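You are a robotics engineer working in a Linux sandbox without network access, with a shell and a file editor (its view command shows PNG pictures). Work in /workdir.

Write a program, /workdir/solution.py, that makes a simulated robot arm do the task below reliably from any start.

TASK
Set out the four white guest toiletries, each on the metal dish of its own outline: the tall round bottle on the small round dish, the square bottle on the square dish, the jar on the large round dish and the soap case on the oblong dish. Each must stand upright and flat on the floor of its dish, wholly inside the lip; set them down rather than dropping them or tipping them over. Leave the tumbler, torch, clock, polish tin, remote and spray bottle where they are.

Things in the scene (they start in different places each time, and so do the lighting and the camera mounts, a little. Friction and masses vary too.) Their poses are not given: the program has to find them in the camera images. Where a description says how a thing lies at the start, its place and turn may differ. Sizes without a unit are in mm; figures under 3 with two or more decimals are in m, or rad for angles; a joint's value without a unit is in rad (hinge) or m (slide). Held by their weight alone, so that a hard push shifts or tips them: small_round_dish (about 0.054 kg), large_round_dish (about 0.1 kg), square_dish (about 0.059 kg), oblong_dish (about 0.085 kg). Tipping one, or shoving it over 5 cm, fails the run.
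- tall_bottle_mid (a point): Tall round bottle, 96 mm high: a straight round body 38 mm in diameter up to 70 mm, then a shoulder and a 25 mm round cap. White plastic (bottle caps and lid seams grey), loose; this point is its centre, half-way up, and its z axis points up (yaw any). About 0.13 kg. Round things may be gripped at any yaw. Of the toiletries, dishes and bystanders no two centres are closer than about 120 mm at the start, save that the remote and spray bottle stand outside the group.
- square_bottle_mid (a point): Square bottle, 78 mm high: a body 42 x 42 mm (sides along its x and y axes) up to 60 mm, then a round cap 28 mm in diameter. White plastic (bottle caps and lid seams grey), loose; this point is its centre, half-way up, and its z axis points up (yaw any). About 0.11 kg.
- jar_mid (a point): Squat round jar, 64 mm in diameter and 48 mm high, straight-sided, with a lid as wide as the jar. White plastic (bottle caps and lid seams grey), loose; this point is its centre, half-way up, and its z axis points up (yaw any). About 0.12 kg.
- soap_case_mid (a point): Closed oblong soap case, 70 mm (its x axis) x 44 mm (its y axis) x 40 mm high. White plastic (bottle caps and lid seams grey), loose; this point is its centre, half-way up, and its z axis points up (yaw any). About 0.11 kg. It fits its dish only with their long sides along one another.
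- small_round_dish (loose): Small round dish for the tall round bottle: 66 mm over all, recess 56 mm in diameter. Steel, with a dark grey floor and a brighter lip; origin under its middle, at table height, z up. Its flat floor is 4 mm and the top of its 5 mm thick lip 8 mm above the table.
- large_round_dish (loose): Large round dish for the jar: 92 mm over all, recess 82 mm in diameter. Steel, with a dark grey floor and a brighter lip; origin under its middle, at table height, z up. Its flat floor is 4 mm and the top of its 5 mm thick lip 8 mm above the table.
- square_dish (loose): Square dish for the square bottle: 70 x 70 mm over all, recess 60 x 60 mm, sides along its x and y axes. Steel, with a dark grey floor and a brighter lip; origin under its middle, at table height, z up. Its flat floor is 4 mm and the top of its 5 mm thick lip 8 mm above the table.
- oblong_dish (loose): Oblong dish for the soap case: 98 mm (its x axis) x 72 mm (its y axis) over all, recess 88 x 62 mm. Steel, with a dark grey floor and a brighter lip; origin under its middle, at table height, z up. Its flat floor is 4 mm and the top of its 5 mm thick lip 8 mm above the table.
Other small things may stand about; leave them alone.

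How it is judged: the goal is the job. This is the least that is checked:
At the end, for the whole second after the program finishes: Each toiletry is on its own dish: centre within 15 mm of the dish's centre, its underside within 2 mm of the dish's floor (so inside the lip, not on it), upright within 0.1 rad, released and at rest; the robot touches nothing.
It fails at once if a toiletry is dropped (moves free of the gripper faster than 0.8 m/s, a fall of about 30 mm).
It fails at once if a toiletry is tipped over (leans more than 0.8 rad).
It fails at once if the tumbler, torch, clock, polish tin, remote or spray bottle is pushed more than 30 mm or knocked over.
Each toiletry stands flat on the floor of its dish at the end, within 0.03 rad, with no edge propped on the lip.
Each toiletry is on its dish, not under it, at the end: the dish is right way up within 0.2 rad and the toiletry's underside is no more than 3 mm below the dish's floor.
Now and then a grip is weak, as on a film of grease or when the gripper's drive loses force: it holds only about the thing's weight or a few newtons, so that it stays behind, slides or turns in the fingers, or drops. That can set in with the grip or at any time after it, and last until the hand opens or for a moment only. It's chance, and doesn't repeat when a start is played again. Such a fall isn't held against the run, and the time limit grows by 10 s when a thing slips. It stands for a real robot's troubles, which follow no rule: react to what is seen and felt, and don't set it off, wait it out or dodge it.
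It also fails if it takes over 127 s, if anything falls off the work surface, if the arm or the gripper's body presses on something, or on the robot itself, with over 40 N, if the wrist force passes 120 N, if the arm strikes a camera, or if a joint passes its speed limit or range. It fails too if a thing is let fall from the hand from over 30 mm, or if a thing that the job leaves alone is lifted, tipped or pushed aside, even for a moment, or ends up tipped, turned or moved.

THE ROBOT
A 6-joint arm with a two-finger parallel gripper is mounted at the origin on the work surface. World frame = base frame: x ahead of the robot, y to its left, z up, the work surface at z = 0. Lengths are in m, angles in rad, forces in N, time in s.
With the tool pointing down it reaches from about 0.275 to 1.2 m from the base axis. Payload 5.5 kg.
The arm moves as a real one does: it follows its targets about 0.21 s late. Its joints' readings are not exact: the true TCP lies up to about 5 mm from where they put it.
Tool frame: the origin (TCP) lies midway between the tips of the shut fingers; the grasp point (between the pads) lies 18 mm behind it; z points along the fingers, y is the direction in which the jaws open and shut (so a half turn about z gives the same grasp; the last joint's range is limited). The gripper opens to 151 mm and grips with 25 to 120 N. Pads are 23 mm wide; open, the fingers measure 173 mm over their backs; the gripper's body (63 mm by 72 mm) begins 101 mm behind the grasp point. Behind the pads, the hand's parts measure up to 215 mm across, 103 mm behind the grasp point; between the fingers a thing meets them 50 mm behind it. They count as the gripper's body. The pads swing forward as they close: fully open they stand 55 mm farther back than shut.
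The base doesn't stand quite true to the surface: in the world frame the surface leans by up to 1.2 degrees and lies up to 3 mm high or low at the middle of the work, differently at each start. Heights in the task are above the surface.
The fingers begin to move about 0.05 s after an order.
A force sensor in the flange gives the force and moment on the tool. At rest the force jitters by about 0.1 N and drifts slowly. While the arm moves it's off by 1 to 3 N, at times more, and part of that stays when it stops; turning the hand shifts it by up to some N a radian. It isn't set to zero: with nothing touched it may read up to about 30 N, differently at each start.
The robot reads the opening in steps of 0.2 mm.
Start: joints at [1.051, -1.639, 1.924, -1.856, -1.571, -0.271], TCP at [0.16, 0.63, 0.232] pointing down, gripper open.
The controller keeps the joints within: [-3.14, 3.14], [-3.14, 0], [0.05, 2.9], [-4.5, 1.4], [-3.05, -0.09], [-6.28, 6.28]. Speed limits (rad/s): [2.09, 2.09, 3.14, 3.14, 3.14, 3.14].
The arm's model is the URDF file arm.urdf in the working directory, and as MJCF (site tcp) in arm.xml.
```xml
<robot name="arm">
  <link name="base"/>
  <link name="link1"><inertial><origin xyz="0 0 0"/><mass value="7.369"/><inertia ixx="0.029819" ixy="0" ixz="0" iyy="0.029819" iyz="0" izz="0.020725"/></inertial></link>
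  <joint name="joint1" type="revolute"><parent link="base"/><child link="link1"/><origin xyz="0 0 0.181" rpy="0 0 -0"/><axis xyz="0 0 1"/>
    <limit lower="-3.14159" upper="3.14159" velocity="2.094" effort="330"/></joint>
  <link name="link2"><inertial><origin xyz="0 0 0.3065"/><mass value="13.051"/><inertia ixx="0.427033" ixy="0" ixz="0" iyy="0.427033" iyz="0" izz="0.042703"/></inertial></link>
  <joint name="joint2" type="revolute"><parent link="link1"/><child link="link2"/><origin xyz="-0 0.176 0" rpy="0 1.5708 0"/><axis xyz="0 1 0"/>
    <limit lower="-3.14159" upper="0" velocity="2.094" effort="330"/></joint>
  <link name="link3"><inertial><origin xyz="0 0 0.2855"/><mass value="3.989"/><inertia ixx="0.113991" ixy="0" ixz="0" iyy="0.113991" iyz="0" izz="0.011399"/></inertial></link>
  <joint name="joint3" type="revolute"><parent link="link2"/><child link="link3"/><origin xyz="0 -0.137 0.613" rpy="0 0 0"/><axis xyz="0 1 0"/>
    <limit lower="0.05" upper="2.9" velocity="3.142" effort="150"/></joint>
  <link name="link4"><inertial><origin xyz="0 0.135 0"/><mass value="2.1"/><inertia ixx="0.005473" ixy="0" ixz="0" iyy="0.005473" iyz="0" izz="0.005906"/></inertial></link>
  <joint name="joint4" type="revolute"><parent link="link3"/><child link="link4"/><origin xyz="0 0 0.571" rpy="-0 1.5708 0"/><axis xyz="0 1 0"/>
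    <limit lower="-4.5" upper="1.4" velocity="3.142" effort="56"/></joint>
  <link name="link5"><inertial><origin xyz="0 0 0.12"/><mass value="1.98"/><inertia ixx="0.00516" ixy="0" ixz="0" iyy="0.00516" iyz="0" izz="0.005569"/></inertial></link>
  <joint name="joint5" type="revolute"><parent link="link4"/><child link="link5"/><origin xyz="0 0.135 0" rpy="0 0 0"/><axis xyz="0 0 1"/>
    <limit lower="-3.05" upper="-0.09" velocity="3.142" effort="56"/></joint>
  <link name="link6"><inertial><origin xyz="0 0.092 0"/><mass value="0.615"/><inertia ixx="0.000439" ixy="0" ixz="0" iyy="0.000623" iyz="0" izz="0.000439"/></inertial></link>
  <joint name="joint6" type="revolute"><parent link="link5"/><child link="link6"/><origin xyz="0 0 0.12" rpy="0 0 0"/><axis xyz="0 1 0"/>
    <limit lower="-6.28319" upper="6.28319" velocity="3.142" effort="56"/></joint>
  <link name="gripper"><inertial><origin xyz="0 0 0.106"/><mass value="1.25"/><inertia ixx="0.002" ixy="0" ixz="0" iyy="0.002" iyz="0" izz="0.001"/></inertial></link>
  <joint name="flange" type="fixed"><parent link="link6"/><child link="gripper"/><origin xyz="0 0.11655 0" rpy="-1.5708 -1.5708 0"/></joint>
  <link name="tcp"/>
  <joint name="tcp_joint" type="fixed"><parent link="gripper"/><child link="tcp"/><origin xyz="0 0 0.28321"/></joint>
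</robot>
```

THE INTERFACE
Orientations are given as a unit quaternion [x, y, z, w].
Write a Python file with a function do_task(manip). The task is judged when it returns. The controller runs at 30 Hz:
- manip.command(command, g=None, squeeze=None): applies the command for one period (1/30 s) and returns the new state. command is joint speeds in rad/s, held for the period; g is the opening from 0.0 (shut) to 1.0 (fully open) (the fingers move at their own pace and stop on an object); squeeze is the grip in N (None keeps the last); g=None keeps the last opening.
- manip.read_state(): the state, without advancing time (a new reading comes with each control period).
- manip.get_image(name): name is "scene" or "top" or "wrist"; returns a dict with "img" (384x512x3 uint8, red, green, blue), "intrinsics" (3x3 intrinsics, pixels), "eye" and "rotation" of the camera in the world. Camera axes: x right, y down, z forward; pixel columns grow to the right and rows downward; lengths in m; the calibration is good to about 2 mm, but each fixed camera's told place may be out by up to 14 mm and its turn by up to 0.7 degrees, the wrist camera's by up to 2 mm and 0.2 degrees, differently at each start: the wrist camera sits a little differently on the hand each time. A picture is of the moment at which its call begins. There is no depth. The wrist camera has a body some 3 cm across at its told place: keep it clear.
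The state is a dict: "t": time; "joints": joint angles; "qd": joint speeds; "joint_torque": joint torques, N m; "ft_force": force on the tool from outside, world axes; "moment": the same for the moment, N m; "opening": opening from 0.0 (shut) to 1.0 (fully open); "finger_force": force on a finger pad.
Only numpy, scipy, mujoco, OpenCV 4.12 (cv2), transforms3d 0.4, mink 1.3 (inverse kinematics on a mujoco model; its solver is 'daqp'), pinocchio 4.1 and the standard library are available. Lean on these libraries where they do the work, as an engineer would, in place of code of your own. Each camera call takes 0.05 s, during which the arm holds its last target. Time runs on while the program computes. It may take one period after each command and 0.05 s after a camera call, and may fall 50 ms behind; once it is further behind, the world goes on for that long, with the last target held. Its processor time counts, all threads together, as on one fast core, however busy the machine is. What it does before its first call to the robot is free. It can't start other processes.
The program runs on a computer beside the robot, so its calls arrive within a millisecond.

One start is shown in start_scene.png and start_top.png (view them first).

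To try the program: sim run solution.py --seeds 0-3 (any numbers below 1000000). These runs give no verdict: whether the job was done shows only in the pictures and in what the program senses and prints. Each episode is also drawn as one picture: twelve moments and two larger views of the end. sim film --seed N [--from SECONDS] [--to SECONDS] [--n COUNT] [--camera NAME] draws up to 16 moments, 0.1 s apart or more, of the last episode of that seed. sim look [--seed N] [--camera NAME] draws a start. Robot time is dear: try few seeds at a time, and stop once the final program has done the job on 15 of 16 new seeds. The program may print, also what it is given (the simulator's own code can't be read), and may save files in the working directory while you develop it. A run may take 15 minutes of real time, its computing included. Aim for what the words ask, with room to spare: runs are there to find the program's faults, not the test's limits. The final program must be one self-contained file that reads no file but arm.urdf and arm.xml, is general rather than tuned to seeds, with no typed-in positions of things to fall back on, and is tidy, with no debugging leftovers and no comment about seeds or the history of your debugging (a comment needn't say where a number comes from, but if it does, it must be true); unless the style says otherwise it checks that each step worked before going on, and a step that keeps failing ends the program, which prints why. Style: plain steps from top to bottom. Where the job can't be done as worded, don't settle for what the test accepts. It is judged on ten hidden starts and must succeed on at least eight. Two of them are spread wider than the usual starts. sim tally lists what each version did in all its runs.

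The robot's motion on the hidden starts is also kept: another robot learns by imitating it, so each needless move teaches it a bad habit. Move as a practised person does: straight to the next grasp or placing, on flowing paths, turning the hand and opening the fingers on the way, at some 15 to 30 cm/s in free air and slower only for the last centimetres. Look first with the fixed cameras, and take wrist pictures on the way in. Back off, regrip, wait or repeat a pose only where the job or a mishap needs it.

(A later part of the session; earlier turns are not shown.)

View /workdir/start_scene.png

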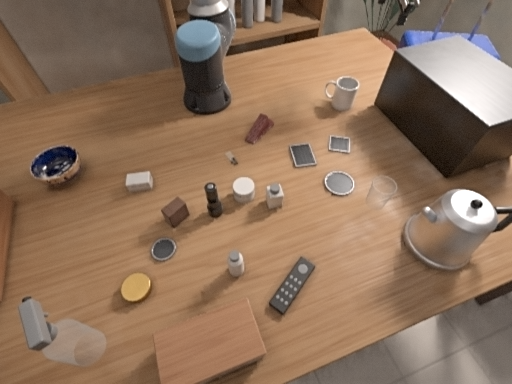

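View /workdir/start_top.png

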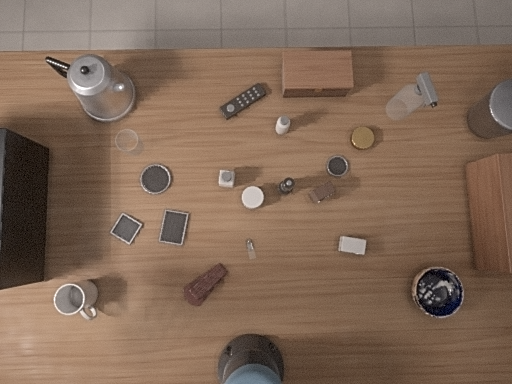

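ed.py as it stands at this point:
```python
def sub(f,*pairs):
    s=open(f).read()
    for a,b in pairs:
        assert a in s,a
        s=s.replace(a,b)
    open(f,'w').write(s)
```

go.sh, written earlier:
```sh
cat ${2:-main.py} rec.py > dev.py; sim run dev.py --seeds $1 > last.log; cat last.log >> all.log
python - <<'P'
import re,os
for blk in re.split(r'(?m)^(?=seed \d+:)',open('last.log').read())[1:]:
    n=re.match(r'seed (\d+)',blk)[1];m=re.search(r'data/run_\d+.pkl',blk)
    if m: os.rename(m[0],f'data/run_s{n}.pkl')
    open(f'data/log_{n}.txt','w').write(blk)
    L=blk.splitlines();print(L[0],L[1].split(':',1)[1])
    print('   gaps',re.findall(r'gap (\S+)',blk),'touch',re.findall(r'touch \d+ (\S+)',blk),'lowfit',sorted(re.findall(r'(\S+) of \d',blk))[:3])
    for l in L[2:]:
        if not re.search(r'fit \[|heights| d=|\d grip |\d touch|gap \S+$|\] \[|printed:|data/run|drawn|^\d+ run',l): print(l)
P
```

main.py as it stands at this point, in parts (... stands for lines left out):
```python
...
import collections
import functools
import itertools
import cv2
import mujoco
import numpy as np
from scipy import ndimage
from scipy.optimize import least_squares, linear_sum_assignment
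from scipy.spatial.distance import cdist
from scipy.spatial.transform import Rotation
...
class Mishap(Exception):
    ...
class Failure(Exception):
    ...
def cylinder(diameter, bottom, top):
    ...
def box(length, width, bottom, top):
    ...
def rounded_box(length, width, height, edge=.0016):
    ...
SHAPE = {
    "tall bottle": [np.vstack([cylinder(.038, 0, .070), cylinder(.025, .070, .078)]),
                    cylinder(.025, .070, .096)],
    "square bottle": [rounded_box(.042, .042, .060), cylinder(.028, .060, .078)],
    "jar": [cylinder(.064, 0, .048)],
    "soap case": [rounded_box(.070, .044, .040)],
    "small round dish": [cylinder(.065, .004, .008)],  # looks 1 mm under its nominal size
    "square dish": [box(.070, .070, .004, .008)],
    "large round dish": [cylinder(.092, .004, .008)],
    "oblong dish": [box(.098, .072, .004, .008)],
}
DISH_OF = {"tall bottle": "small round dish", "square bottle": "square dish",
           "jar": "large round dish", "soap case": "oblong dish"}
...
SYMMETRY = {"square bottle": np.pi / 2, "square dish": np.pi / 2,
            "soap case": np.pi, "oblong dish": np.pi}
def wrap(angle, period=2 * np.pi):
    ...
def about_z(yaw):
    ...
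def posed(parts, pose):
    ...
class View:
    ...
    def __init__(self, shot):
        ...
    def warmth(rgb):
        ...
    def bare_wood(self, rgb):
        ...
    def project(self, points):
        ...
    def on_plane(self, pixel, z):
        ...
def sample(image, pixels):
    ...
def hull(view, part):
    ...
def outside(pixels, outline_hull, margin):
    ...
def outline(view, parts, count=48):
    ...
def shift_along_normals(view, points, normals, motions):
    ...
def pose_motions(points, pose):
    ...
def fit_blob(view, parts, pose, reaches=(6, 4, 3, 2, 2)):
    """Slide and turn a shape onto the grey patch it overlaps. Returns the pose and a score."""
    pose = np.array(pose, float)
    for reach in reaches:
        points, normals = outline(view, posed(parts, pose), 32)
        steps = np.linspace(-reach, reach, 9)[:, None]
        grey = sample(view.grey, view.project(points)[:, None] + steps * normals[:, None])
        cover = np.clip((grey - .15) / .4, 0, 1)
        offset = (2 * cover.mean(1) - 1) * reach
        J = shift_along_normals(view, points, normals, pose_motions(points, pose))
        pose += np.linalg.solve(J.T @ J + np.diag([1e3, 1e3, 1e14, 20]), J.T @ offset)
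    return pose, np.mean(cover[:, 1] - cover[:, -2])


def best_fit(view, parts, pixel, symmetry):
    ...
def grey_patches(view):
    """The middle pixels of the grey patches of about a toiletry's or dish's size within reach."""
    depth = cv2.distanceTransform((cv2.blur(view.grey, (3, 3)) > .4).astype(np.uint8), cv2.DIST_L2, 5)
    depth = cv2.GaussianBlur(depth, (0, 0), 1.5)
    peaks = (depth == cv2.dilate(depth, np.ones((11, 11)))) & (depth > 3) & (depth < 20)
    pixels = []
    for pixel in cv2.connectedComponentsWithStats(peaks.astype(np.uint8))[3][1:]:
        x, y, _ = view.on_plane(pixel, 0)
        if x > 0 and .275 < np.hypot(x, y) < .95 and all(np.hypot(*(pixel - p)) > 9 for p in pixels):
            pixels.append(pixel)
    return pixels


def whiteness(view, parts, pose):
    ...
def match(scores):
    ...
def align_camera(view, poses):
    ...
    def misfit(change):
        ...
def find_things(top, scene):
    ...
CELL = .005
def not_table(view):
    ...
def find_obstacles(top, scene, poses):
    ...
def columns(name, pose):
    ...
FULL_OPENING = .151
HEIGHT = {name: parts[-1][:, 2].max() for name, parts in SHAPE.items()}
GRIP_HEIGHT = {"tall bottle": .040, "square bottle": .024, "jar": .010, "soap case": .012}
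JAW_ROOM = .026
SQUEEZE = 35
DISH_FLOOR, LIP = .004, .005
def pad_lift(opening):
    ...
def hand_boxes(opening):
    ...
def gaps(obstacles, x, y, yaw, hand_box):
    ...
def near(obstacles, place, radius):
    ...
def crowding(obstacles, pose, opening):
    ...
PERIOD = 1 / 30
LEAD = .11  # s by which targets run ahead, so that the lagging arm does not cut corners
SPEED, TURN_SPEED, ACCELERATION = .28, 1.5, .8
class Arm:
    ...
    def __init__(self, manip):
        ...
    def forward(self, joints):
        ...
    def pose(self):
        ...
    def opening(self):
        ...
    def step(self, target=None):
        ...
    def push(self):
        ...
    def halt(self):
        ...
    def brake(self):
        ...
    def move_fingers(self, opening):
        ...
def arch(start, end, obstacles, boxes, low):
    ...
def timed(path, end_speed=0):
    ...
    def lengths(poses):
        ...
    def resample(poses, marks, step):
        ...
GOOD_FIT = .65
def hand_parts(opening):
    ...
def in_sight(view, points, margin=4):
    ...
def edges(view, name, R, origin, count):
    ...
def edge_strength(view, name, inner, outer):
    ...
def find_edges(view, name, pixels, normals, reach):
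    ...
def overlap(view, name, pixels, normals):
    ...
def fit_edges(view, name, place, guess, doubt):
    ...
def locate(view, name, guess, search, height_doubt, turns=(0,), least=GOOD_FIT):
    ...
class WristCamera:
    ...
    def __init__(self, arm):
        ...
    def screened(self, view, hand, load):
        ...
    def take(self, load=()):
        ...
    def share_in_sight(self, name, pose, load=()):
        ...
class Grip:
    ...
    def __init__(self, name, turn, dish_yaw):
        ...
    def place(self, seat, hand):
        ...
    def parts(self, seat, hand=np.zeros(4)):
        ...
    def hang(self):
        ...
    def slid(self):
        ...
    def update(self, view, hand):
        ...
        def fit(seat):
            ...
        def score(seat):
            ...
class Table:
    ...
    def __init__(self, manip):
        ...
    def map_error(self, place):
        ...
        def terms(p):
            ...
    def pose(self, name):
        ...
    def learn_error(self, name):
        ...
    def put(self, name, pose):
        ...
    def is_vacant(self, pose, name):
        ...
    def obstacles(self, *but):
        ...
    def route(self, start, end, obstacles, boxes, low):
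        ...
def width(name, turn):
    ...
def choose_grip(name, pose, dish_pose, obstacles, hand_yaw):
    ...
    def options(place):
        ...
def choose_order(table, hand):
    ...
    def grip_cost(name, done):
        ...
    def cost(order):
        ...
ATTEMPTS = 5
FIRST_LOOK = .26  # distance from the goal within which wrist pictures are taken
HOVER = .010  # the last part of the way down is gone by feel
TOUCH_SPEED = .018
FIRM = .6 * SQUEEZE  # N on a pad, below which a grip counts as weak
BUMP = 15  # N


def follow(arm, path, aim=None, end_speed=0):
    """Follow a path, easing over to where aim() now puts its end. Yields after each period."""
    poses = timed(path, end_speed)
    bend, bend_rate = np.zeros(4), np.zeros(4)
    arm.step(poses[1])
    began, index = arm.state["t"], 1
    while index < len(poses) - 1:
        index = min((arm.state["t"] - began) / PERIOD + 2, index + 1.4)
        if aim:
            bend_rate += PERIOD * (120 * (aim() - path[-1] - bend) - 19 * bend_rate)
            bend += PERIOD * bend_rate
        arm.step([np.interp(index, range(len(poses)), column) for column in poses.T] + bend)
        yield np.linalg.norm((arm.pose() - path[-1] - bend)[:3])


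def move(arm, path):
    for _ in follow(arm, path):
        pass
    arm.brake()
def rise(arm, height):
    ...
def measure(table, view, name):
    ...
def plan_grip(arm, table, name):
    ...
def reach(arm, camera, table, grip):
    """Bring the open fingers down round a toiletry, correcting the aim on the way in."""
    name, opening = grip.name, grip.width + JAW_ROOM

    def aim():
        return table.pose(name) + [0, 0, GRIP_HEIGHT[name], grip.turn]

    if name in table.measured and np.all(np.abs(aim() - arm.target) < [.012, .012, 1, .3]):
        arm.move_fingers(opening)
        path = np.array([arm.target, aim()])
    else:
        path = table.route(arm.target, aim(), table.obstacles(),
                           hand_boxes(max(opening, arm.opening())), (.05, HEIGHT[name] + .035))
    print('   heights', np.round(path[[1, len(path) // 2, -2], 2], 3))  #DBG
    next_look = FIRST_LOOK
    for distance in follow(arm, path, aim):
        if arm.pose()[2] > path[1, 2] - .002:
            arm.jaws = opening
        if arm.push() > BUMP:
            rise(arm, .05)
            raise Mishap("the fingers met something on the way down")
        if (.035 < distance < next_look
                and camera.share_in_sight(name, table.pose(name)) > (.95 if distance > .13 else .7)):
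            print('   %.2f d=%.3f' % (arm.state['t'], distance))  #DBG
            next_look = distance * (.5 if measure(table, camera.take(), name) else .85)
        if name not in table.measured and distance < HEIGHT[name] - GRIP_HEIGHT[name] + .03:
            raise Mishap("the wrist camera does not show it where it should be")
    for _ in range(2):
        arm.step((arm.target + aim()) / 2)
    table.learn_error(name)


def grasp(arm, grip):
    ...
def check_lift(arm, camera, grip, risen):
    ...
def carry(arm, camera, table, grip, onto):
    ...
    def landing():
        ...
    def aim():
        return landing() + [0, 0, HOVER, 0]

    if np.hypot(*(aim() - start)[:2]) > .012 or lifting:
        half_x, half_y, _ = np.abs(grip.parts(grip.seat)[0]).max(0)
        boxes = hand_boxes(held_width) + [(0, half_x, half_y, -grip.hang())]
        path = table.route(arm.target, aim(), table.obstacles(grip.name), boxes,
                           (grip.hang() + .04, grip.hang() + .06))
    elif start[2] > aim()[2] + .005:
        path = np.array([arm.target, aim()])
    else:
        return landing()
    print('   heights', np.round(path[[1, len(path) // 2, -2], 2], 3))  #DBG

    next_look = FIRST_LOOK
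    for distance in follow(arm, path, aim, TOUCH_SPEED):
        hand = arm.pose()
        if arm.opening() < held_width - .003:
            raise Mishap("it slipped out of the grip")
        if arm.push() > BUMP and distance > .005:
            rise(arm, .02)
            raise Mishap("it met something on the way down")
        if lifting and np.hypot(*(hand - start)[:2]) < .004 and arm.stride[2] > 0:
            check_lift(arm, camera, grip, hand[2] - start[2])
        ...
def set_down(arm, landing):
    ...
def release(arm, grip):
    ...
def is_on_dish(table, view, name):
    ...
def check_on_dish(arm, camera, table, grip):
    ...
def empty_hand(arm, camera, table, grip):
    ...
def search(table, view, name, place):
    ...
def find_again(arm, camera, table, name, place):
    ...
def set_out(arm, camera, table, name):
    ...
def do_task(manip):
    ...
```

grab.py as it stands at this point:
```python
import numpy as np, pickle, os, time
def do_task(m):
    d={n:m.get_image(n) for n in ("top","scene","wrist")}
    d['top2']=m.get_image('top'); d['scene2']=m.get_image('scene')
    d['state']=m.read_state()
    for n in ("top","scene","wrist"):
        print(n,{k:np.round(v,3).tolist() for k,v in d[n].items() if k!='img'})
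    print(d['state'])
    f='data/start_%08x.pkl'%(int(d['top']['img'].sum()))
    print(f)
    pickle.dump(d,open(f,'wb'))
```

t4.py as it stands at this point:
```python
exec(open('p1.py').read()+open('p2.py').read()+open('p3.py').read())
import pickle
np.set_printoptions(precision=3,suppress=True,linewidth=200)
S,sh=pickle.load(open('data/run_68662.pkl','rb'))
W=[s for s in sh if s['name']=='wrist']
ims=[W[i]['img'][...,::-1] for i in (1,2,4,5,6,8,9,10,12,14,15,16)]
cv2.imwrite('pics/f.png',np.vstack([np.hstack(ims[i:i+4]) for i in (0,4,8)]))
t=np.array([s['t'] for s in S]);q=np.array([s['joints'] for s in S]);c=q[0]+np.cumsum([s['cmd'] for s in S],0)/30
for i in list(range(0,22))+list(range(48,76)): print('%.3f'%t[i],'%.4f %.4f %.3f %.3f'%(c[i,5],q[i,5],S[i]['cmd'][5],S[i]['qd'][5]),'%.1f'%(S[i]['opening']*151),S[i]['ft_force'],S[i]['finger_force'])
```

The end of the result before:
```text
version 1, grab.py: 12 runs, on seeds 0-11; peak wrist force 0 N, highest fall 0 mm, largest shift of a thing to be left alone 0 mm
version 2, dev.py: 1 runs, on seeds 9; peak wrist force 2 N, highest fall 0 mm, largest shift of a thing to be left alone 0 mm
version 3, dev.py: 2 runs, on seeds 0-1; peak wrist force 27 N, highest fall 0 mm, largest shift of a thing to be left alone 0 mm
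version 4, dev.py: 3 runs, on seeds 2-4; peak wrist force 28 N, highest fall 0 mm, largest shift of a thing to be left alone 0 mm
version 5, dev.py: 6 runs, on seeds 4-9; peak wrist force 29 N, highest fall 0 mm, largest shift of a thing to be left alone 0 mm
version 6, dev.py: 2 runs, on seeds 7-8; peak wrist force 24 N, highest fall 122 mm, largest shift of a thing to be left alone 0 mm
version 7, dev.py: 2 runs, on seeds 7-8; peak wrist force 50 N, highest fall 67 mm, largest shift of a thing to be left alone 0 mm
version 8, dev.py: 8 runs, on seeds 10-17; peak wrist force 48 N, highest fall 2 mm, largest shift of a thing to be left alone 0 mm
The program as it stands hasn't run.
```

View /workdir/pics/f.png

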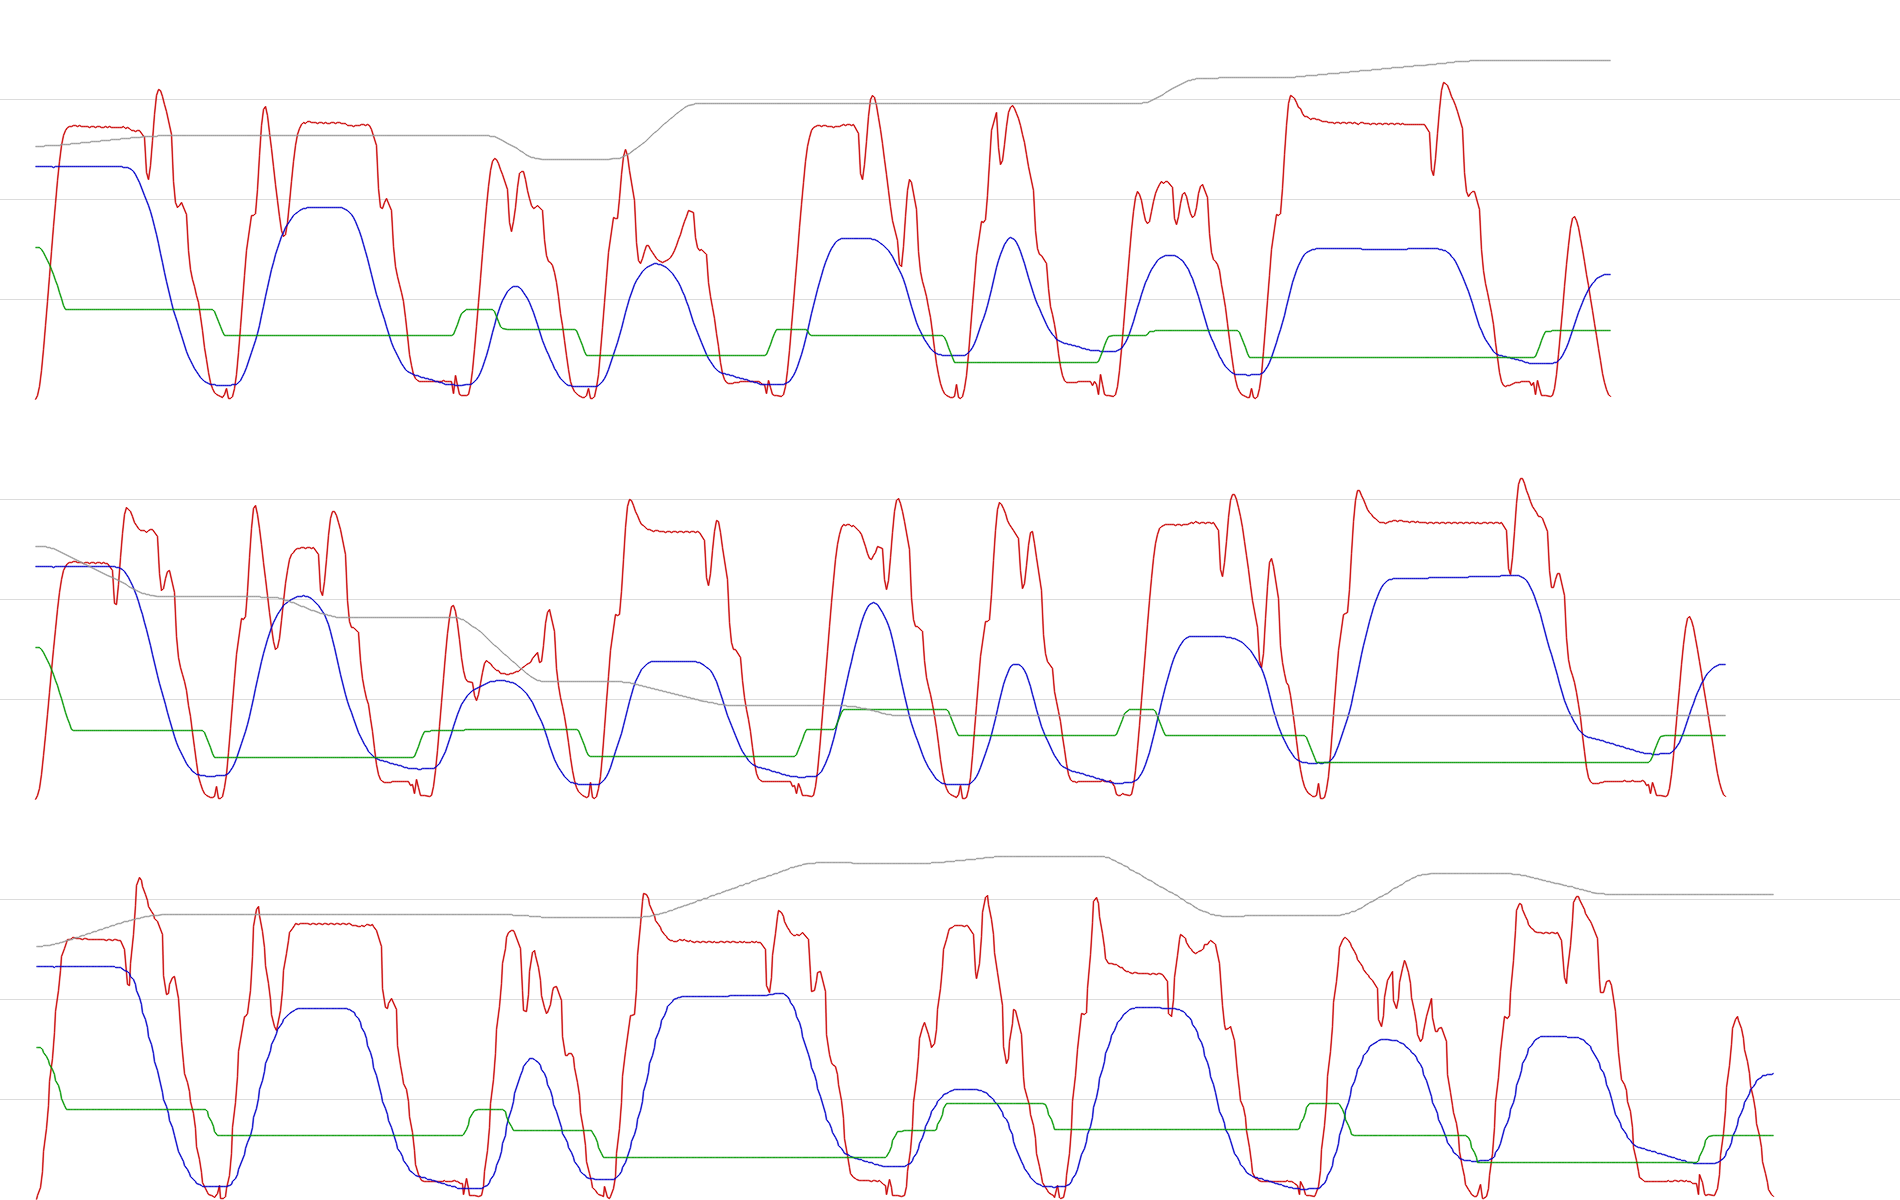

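```bash
cd /workdir; python - <<'E'
from ed import sub
s=open('main.py').read()
a=s.index('def follow');b=s.index('def move(')
s=s[:a]+'''def follow(arm, path, aim=None, end_speed=0):
    """Follow a path, easing over to where aim() now puts its end.

    Yields the distance to the end after each period."""
    bend, bend_rate = np.zeros(4), np.zeros(4)
    for pose in timed(path, end_speed)[1:]:
        if aim:
            bend_rate += PERIOD * (120 * (aim() - path[-1] - bend) - 19 * bend_rate)
            bend += PERIOD * bend_rate
        arm.step(pose + bend)
        yield np.linalg.norm((arm.pose() - path[-1] - bend)[:3])


'''+s[b:]
open('main.py','w').write(s)
sub('main.py',('''        path = table.route(arm.target, aim(), table.obstacles(),
                           hand_boxes(max(opening, arm.opening())), (.05, HEIGHT[name] + .035))
''','''        boxes = hand_boxes(opening) + hand_boxes(min(arm.opening(), .1))
        path = table.route(arm.target, aim(), table.obstacles(), boxes, (.06, HEIGHT[name] + .035))
'''),
('''    next_look = FIRST_LOOK
    for distance in follow(arm, path, aim):
        if arm.pose()[2] > path[1, 2] - .002:
            arm.jaws = opening
''','''    next_look, risen_clear = FIRST_LOOK, False
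    for distance in follow(arm, path, aim):
        if arm.pose()[2] > path[1, 2] - .002:
            arm.jaws, risen_clear = opening, True
'''),('if (.035 < distance','if (risen_clear and .035 < distance'),('< .004 and arm.stride','< .008 and arm.stride'))
E
cat > grab.py <<'E'
import pickle
def do_task(m):
    d={n:m.get_image(n) for n in ("top","scene")}
    f='data/start_%08x.pkl'%(int(d['top']['img'].sum()))
    print(f); pickle.dump(d,open(f,'wb'))
E
sim run grab.py --seeds 100-135 | grep -o 'data/start.*' > starts.txt
cat > t8.py <<'E'
exec(open('main.py').read())
import pickle
np.set_printoptions(precision=2,suppress=True,linewidth=200)
ims=[];A=[]
for i,f in enumerate(open('starts.txt').read().split()):
    d=pickle.load(open(f,'rb'))
    class M: get_image=lambda s,n:d[n]
    T=Table(M());P=T.mapped;s=find_things.dbg;top=View(d['top'])
    r,c=linear_sum_assignment(-s);mg=[]
    for k in range(8):
        s2=s.copy();s2[k,c[k]]=-9;mg.append(s[r,c].sum()-s2[linear_sum_assignment(-s2)].sum())
    cs=[]
    for n in DISH_OF: choose_grip(n,P[n],P[DISH_OF[n]],T.obstacles(n),0);cs+=choose_grip.dbg
    print(100+i,'min %.2f'%s[r,c].min(),list(SHAPE)[s[r,c].argmin()],'margin %.2f'%min(mg),'crowd %.1f'%max(cs));A+=list(P.values())
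    big=cv2.resize(d['top']['img'],None,fx=2,fy=2,interpolation=cv2.INTER_CUBIC);row=[]
    for n,p in P.items():
        for q in top.project(outline(top,posed(SHAPE[n],p),24)[0]): cv2.circle(big,tuple(np.round(q*2+.5).astype(int)),0,(0,255,0),-1)
        u,v=(top.project(p[:3])*2).astype(int);row.append(big[v-40:v+40,u-40:u+40])
    ims.append(np.vstack(row))
A=np.array(A);print(A.min(0),A.max(0),np.hypot(*A[:,:2].T).min(),np.hypot(*A[:,:2].T).max())
cv2.imwrite('pics/f.png',np.vstack([np.hstack(ims[:18]),np.hstack(ims[18:])])[:,:,::-1])
E
python t8.py
```

View /workdir/pics/f.png

```text
100 min 1.02 jar margin 0.46 crowd 0.2
101 min 1.15 square bottle margin 0.53 crowd 1.9
102 min 0.90 tall bottle margin 0.57 crowd 0.0
103 min 0.99 tall bottle margin 0.58 crowd 1.6
104 min 0.67 tall bottle margin 0.11 crowd 7.0
105 min 1.00 square dish margin 0.63 crowd 0.4
106 min 1.15 tall bottle margin 1.08 crowd 3.9
107 min 1.07 tall bottle margin 1.13 crowd 3.6
108 min 1.29 large round dish margin 0.93 crowd 0.3
109 min 0.69 tall bottle margin 0.58 crowd 0.0
110 min 1.30 jar margin 0.90 crowd 0.1
111 min 1.29 tall bottle margin 0.85 crowd 3.3
112 min 1.13 tall bottle margin 0.60 crowd 0.2
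113 min 1.36 square dish margin 0.92 crowd 0.0
114 min 1.14 tall bottle margin 0.94 crowd 1.4
115 min 1.20 square bottle margin 0.83 crowd 5.4
116 min 0.98 large round dish margin 0.83 crowd 4.4
117 min 1.20 tall bottle margin 1.00 crowd 0.0
118 min 1.19 tall bottle margin 0.89 crowd 0.0
119 min 1.25 square bottle margin 0.93 crowd 0.1
120 min 1.34 square bottle margin 0.93 crowd 0.2
121 min 1.18 square dish margin 0.91 crowd 0.0
122 min 1.10 tall bottle margin 0.78 crowd 0.0
123 min 1.06 tall bottle margin 0.95 crowd 0.9
124 min 1.14 square bottle margin 0.93 crowd 0.3
125 min 1.07 large round dish margin 0.68 crowd 0.2
126 min 0.96 tall bottle margin 0.53 crowd 2.4
127 min 1.19 jar margin 1.13 crowd 9.8
128 min 1.22 square bottle margin 0.48 crowd 0.5
129 min 1.28 square dish margin 0.69 crowd 4.3
130 min 0.94 tall bottle margin 0.90 crowd 0.1
131 min 1.21 tall bottle margin 0.57 crowd 0.6
132 min 1.05 tall bottle margin 0.87 crowd 13.6
133 min 1.04 square bottle margin 0.90 crowd 0.1
134 min 1.16 small round dish margin 0.98 crowd 0.6
135 min 1.31 jar margin 0.81 crowd 2.6
[ 0.28 -0.5  -0.   -0.69] [0.71 0.5  0.   2.82] 0.41499014004191 0.7294202471096167
```

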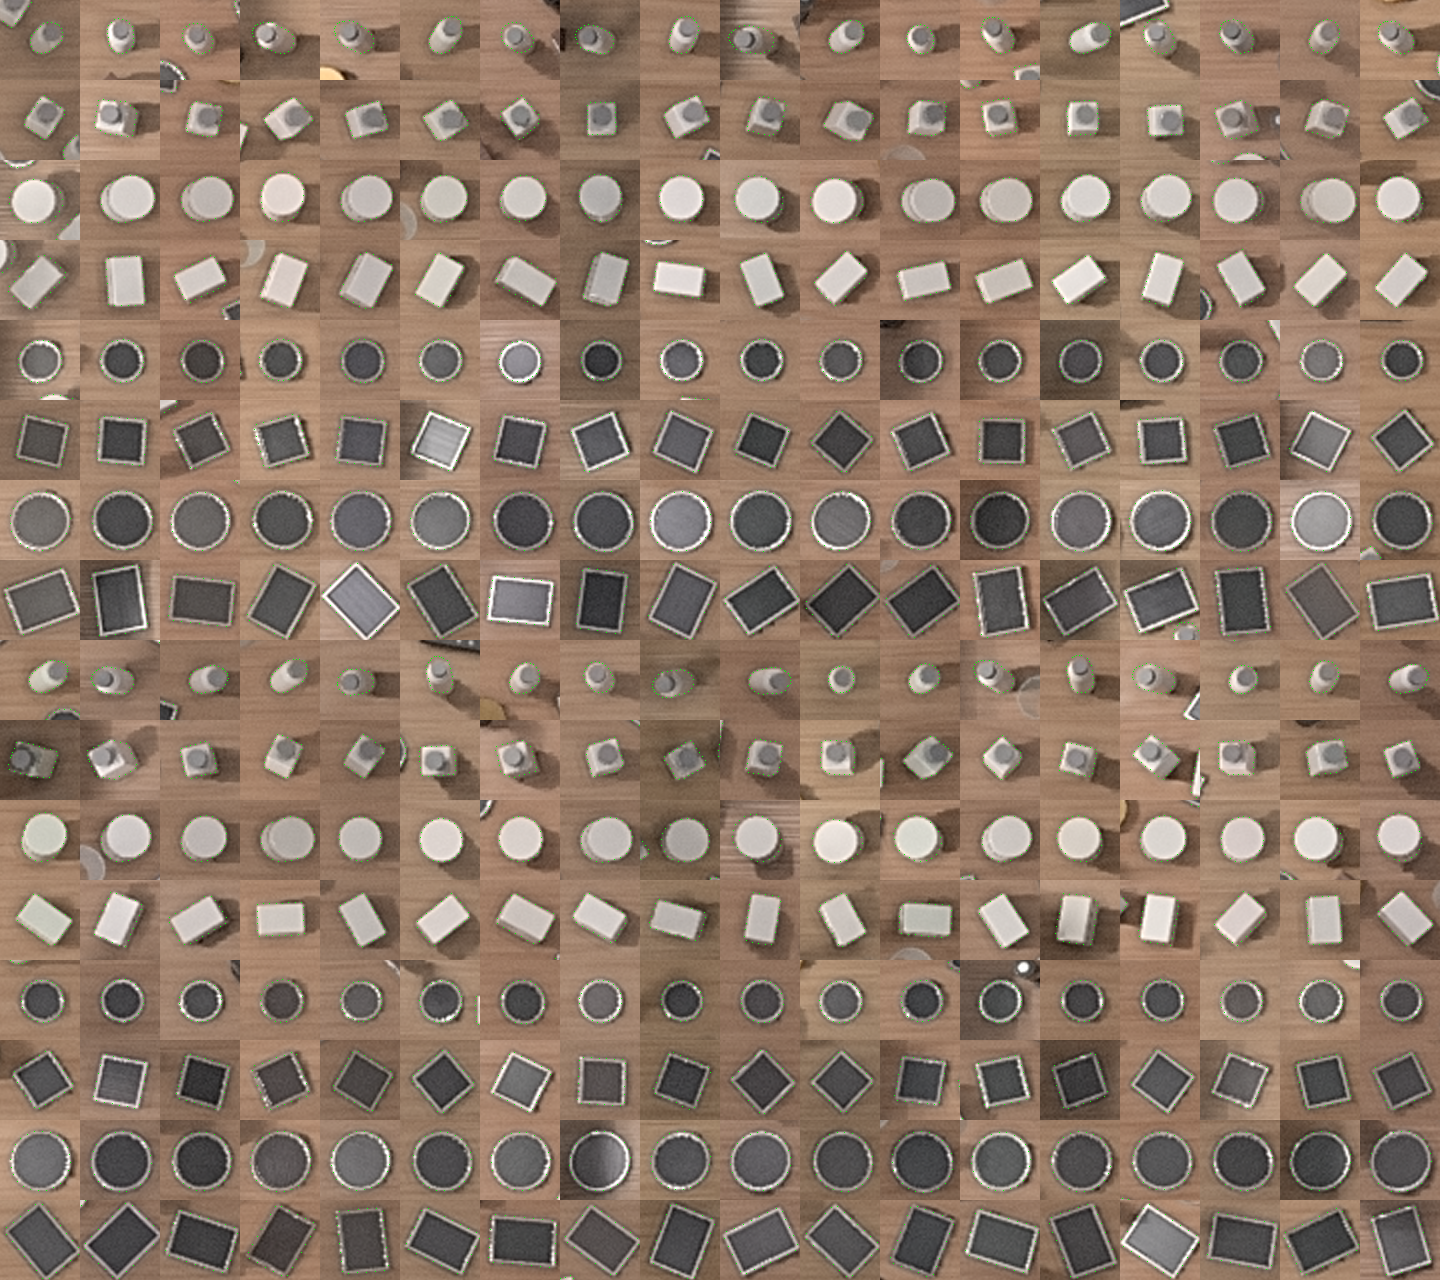

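```bash
cd /workdir; python - <<'E'
from ed import sub
sub('main.py',('''        cover = np.clip((grey - .15) / .4, 0, 1)
''','''        cover = np.clip((grey - .08) / .3, 0, 1)
'''),('(depth > 3)','(depth > 2.2)'),('> .4).astype(np.uint8), cv2.DIST','> .35).astype(np.uint8), cv2.DIST'))
E
python t8.py > a.txt; grep margin a.txt | awk '{print $(NF-2),$0}' | sort -n | head -6; sort -k3 -n a.txt | head -5; bash go.sh 104; bash go.sh 127; bash go.sh 132; bash go.sh 109
```

```text
0.30 104 min 0.86 oblong dish margin 0.30 crowd 7.0
0.42 102 min 1.07 large round dish margin 0.42 crowd 0.0
0.42 109 min 0.78 tall bottle margin 0.42 crowd 0.0
0.46 100 min 0.94 small round dish margin 0.46 crowd 0.7
0.51 114 min 1.22 small round dish margin 0.51 crowd 1.5
0.53 101 min 1.19 square bottle margin 0.53 crowd 1.9
106 min 0.69 small round dish margin 0.59 crowd 3.8
109 min 0.78 tall bottle margin 0.42 crowd 0.0
105 min 0.79 square dish margin 0.53 crowd 0.4
104 min 0.86 oblong dish margin 0.30 crowd 7.0
100 min 0.94 small round dish margin 0.46 crowd 0.7
seed 104: ran (35.76 s, 0.41 s of it while the program computed)  {'wrist_N': 26.01, 'joint_speed': 0.41}
   gaps ['7.6', '7.9', '8.8', '7.8'] touch ['1.7', '3.4', '1.4', '1.6', '2.2'] lowfit ['0.61', '0.61', '0.68']
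    jar: the grip went weak as the hand rose
       MISHAP 18.01
    All four toiletries are on their dishes.
       WEAK 17.51 [0, 0, 38, 38, 13, 43, 44]
       WEAK 19.04 [0, 0, 38, 38, 38, 26, 26, 26, 26, 26, 26, 26, 26, 26, 26, 26, 26, 26, 26, 26, 26, 26, 26, 26, 26, 26, 26, 26, 26, 26, 26, 26, 25]
seed 127: ran (29.59 s, 0.31 s of it while the program computed)  {'wrist_N': 32.01, 'joint_speed': 0.38}
   gaps ['7.9', '7.6', '6.9', '8.3'] touch ['-2.4', '-2.6', '-5.6', '-0.1'] lowfit ['0.81', '0.84', '0.85']
    All four toiletries are on their dishes.
seed 132: ran (32.63 s, 0.53 s of it while the program computed)  {'wrist_N': 29.18, 'joint_speed': 0.44}
   gaps ['7.7', '8.8', '6.5', '7.4'] touch ['-0.3', '0.4', '2.1', '0.6'] lowfit ['0.75', '0.78', '0.79']
    All four toiletries are on their dishes.
seed 109: ran (27.59 s, 0.39 s of it while the program computed)  {'wrist_N': 29.01, 'joint_speed': 0.49}
   gaps ['7.1', '8.0', '8.6', '8.2'] touch ['0.2', '-1.6', '2.1', '0.3'] lowfit ['0.67', '0.78', '0.80']
    All four toiletries are on their dishes.
Traceback (most recent call last):
  File "/workdir/t8.py", line 8, in <module>
    T=Table(M());P=T.mapped;s=find_things.dbg;top=View(d['top'])
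  File "<string>", line 668, in __init__
Failure: the fixed cameras do not show the large round dish
```

```bash
cd /workdir; tail -1 a.txt; cat > t9.py <<'E'
exec(open('main.py').read())
import pickle,sys
np.set_printoptions(precision=2,suppress=True,linewidth=220)
d=pickle.load(open(open('starts.txt').read().split()[int(sys.argv[1])],'rb'));top=View(d['top']);find_things(top,View(d['scene']));print(np.array(grey_patches(top)).T);print(find_things.dbg)
im=np.hstack([d['top']['img'][...,::-1],np.repeat(np.clip(top.grey*200+40,0,255).astype('u1')[...,None],3,2)]).copy()
for p in grey_patches(top): cv2.circle(im,(int(p[0])+512,int(p[1])),1,(0,0,255),-1)
cv2.imwrite('pics/f.png',cv2.resize(im,None,fx=1.8,fy=1.8))
E
python t9.py $(wc -l < a.txt)
```

View /workdir/pics/f.png

```text
115 min 1.08 square dish margin 0.68 crowd 5.8
[[198. 209. 226. 147. 300. 362. 216.   0.  89. 272.  24. 334. 415.   0.   0.  75.]
 [ 94.  97. 138. 151. 160. 182. 191. 202. 202. 203. 206. 211. 212. 253. 281. 296.]]
[[-0.2  -0.27 -0.28 -0.13  1.43  0.79  0.43  0.   -0.04 -0.08 -0.14 -0.4   0.14  0.    0.04  0.1 ]
 [-0.18 -0.11 -0.07 -0.14  0.8   1.43  0.88  0.   -0.08 -0.2  -0.33 -0.38  0.19  0.    0.07  0.  ]
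 [-0.18 -0.17  0.82 -0.15 -0.2   0.66  0.49  0.08  0.14 -0.18  0.06 -0.2   1.44  0.04  0.08  0.03]
 [-0.03  0.06  0.57 -0.11  0.34  0.39  1.41  0.04  0.37 -0.12  0.3  -0.2   0.64  0.07  0.15  0.07]
 [ 0.19  0.07  1.22 -0.25 -0.2   0.54 -0.11 -0.39 -0.01 -0.14  0.13  0.01 -0.09 -0.4  -0.16 -0.4 ]
 [ 0.12 -0.05  0.16 -0.13 -0.14 -0.24 -0.06 -0.35  1.24 -0.19  0.17  0.48  0.11 -0.32 -0.13 -0.26]
 [ 0.04 -0.09 -0.35  0.18 -0.13 -0.17 -0.26 -0.37  0.09 -0.17 -0.27  0.11 -0.13 -0.36 -0.12 -0.07]
 [ 0.01 -0.02 -0.    0.02 -0.15 -0.22 -0.13 -0.33  0.01 -0.17 -0.25  1.24 -0.16 -0.27 -0.1  -0.02]]
```

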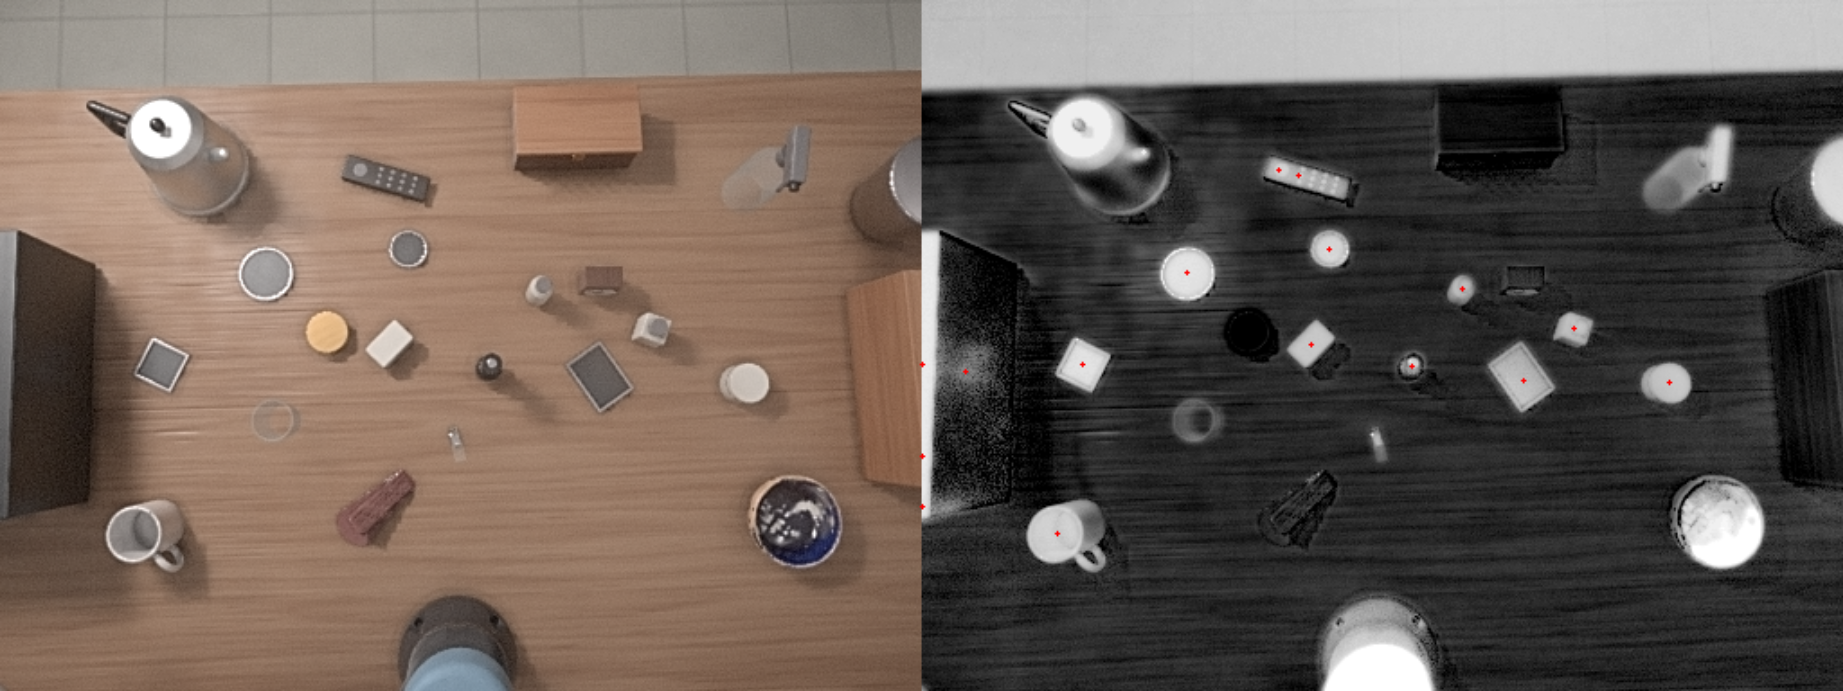

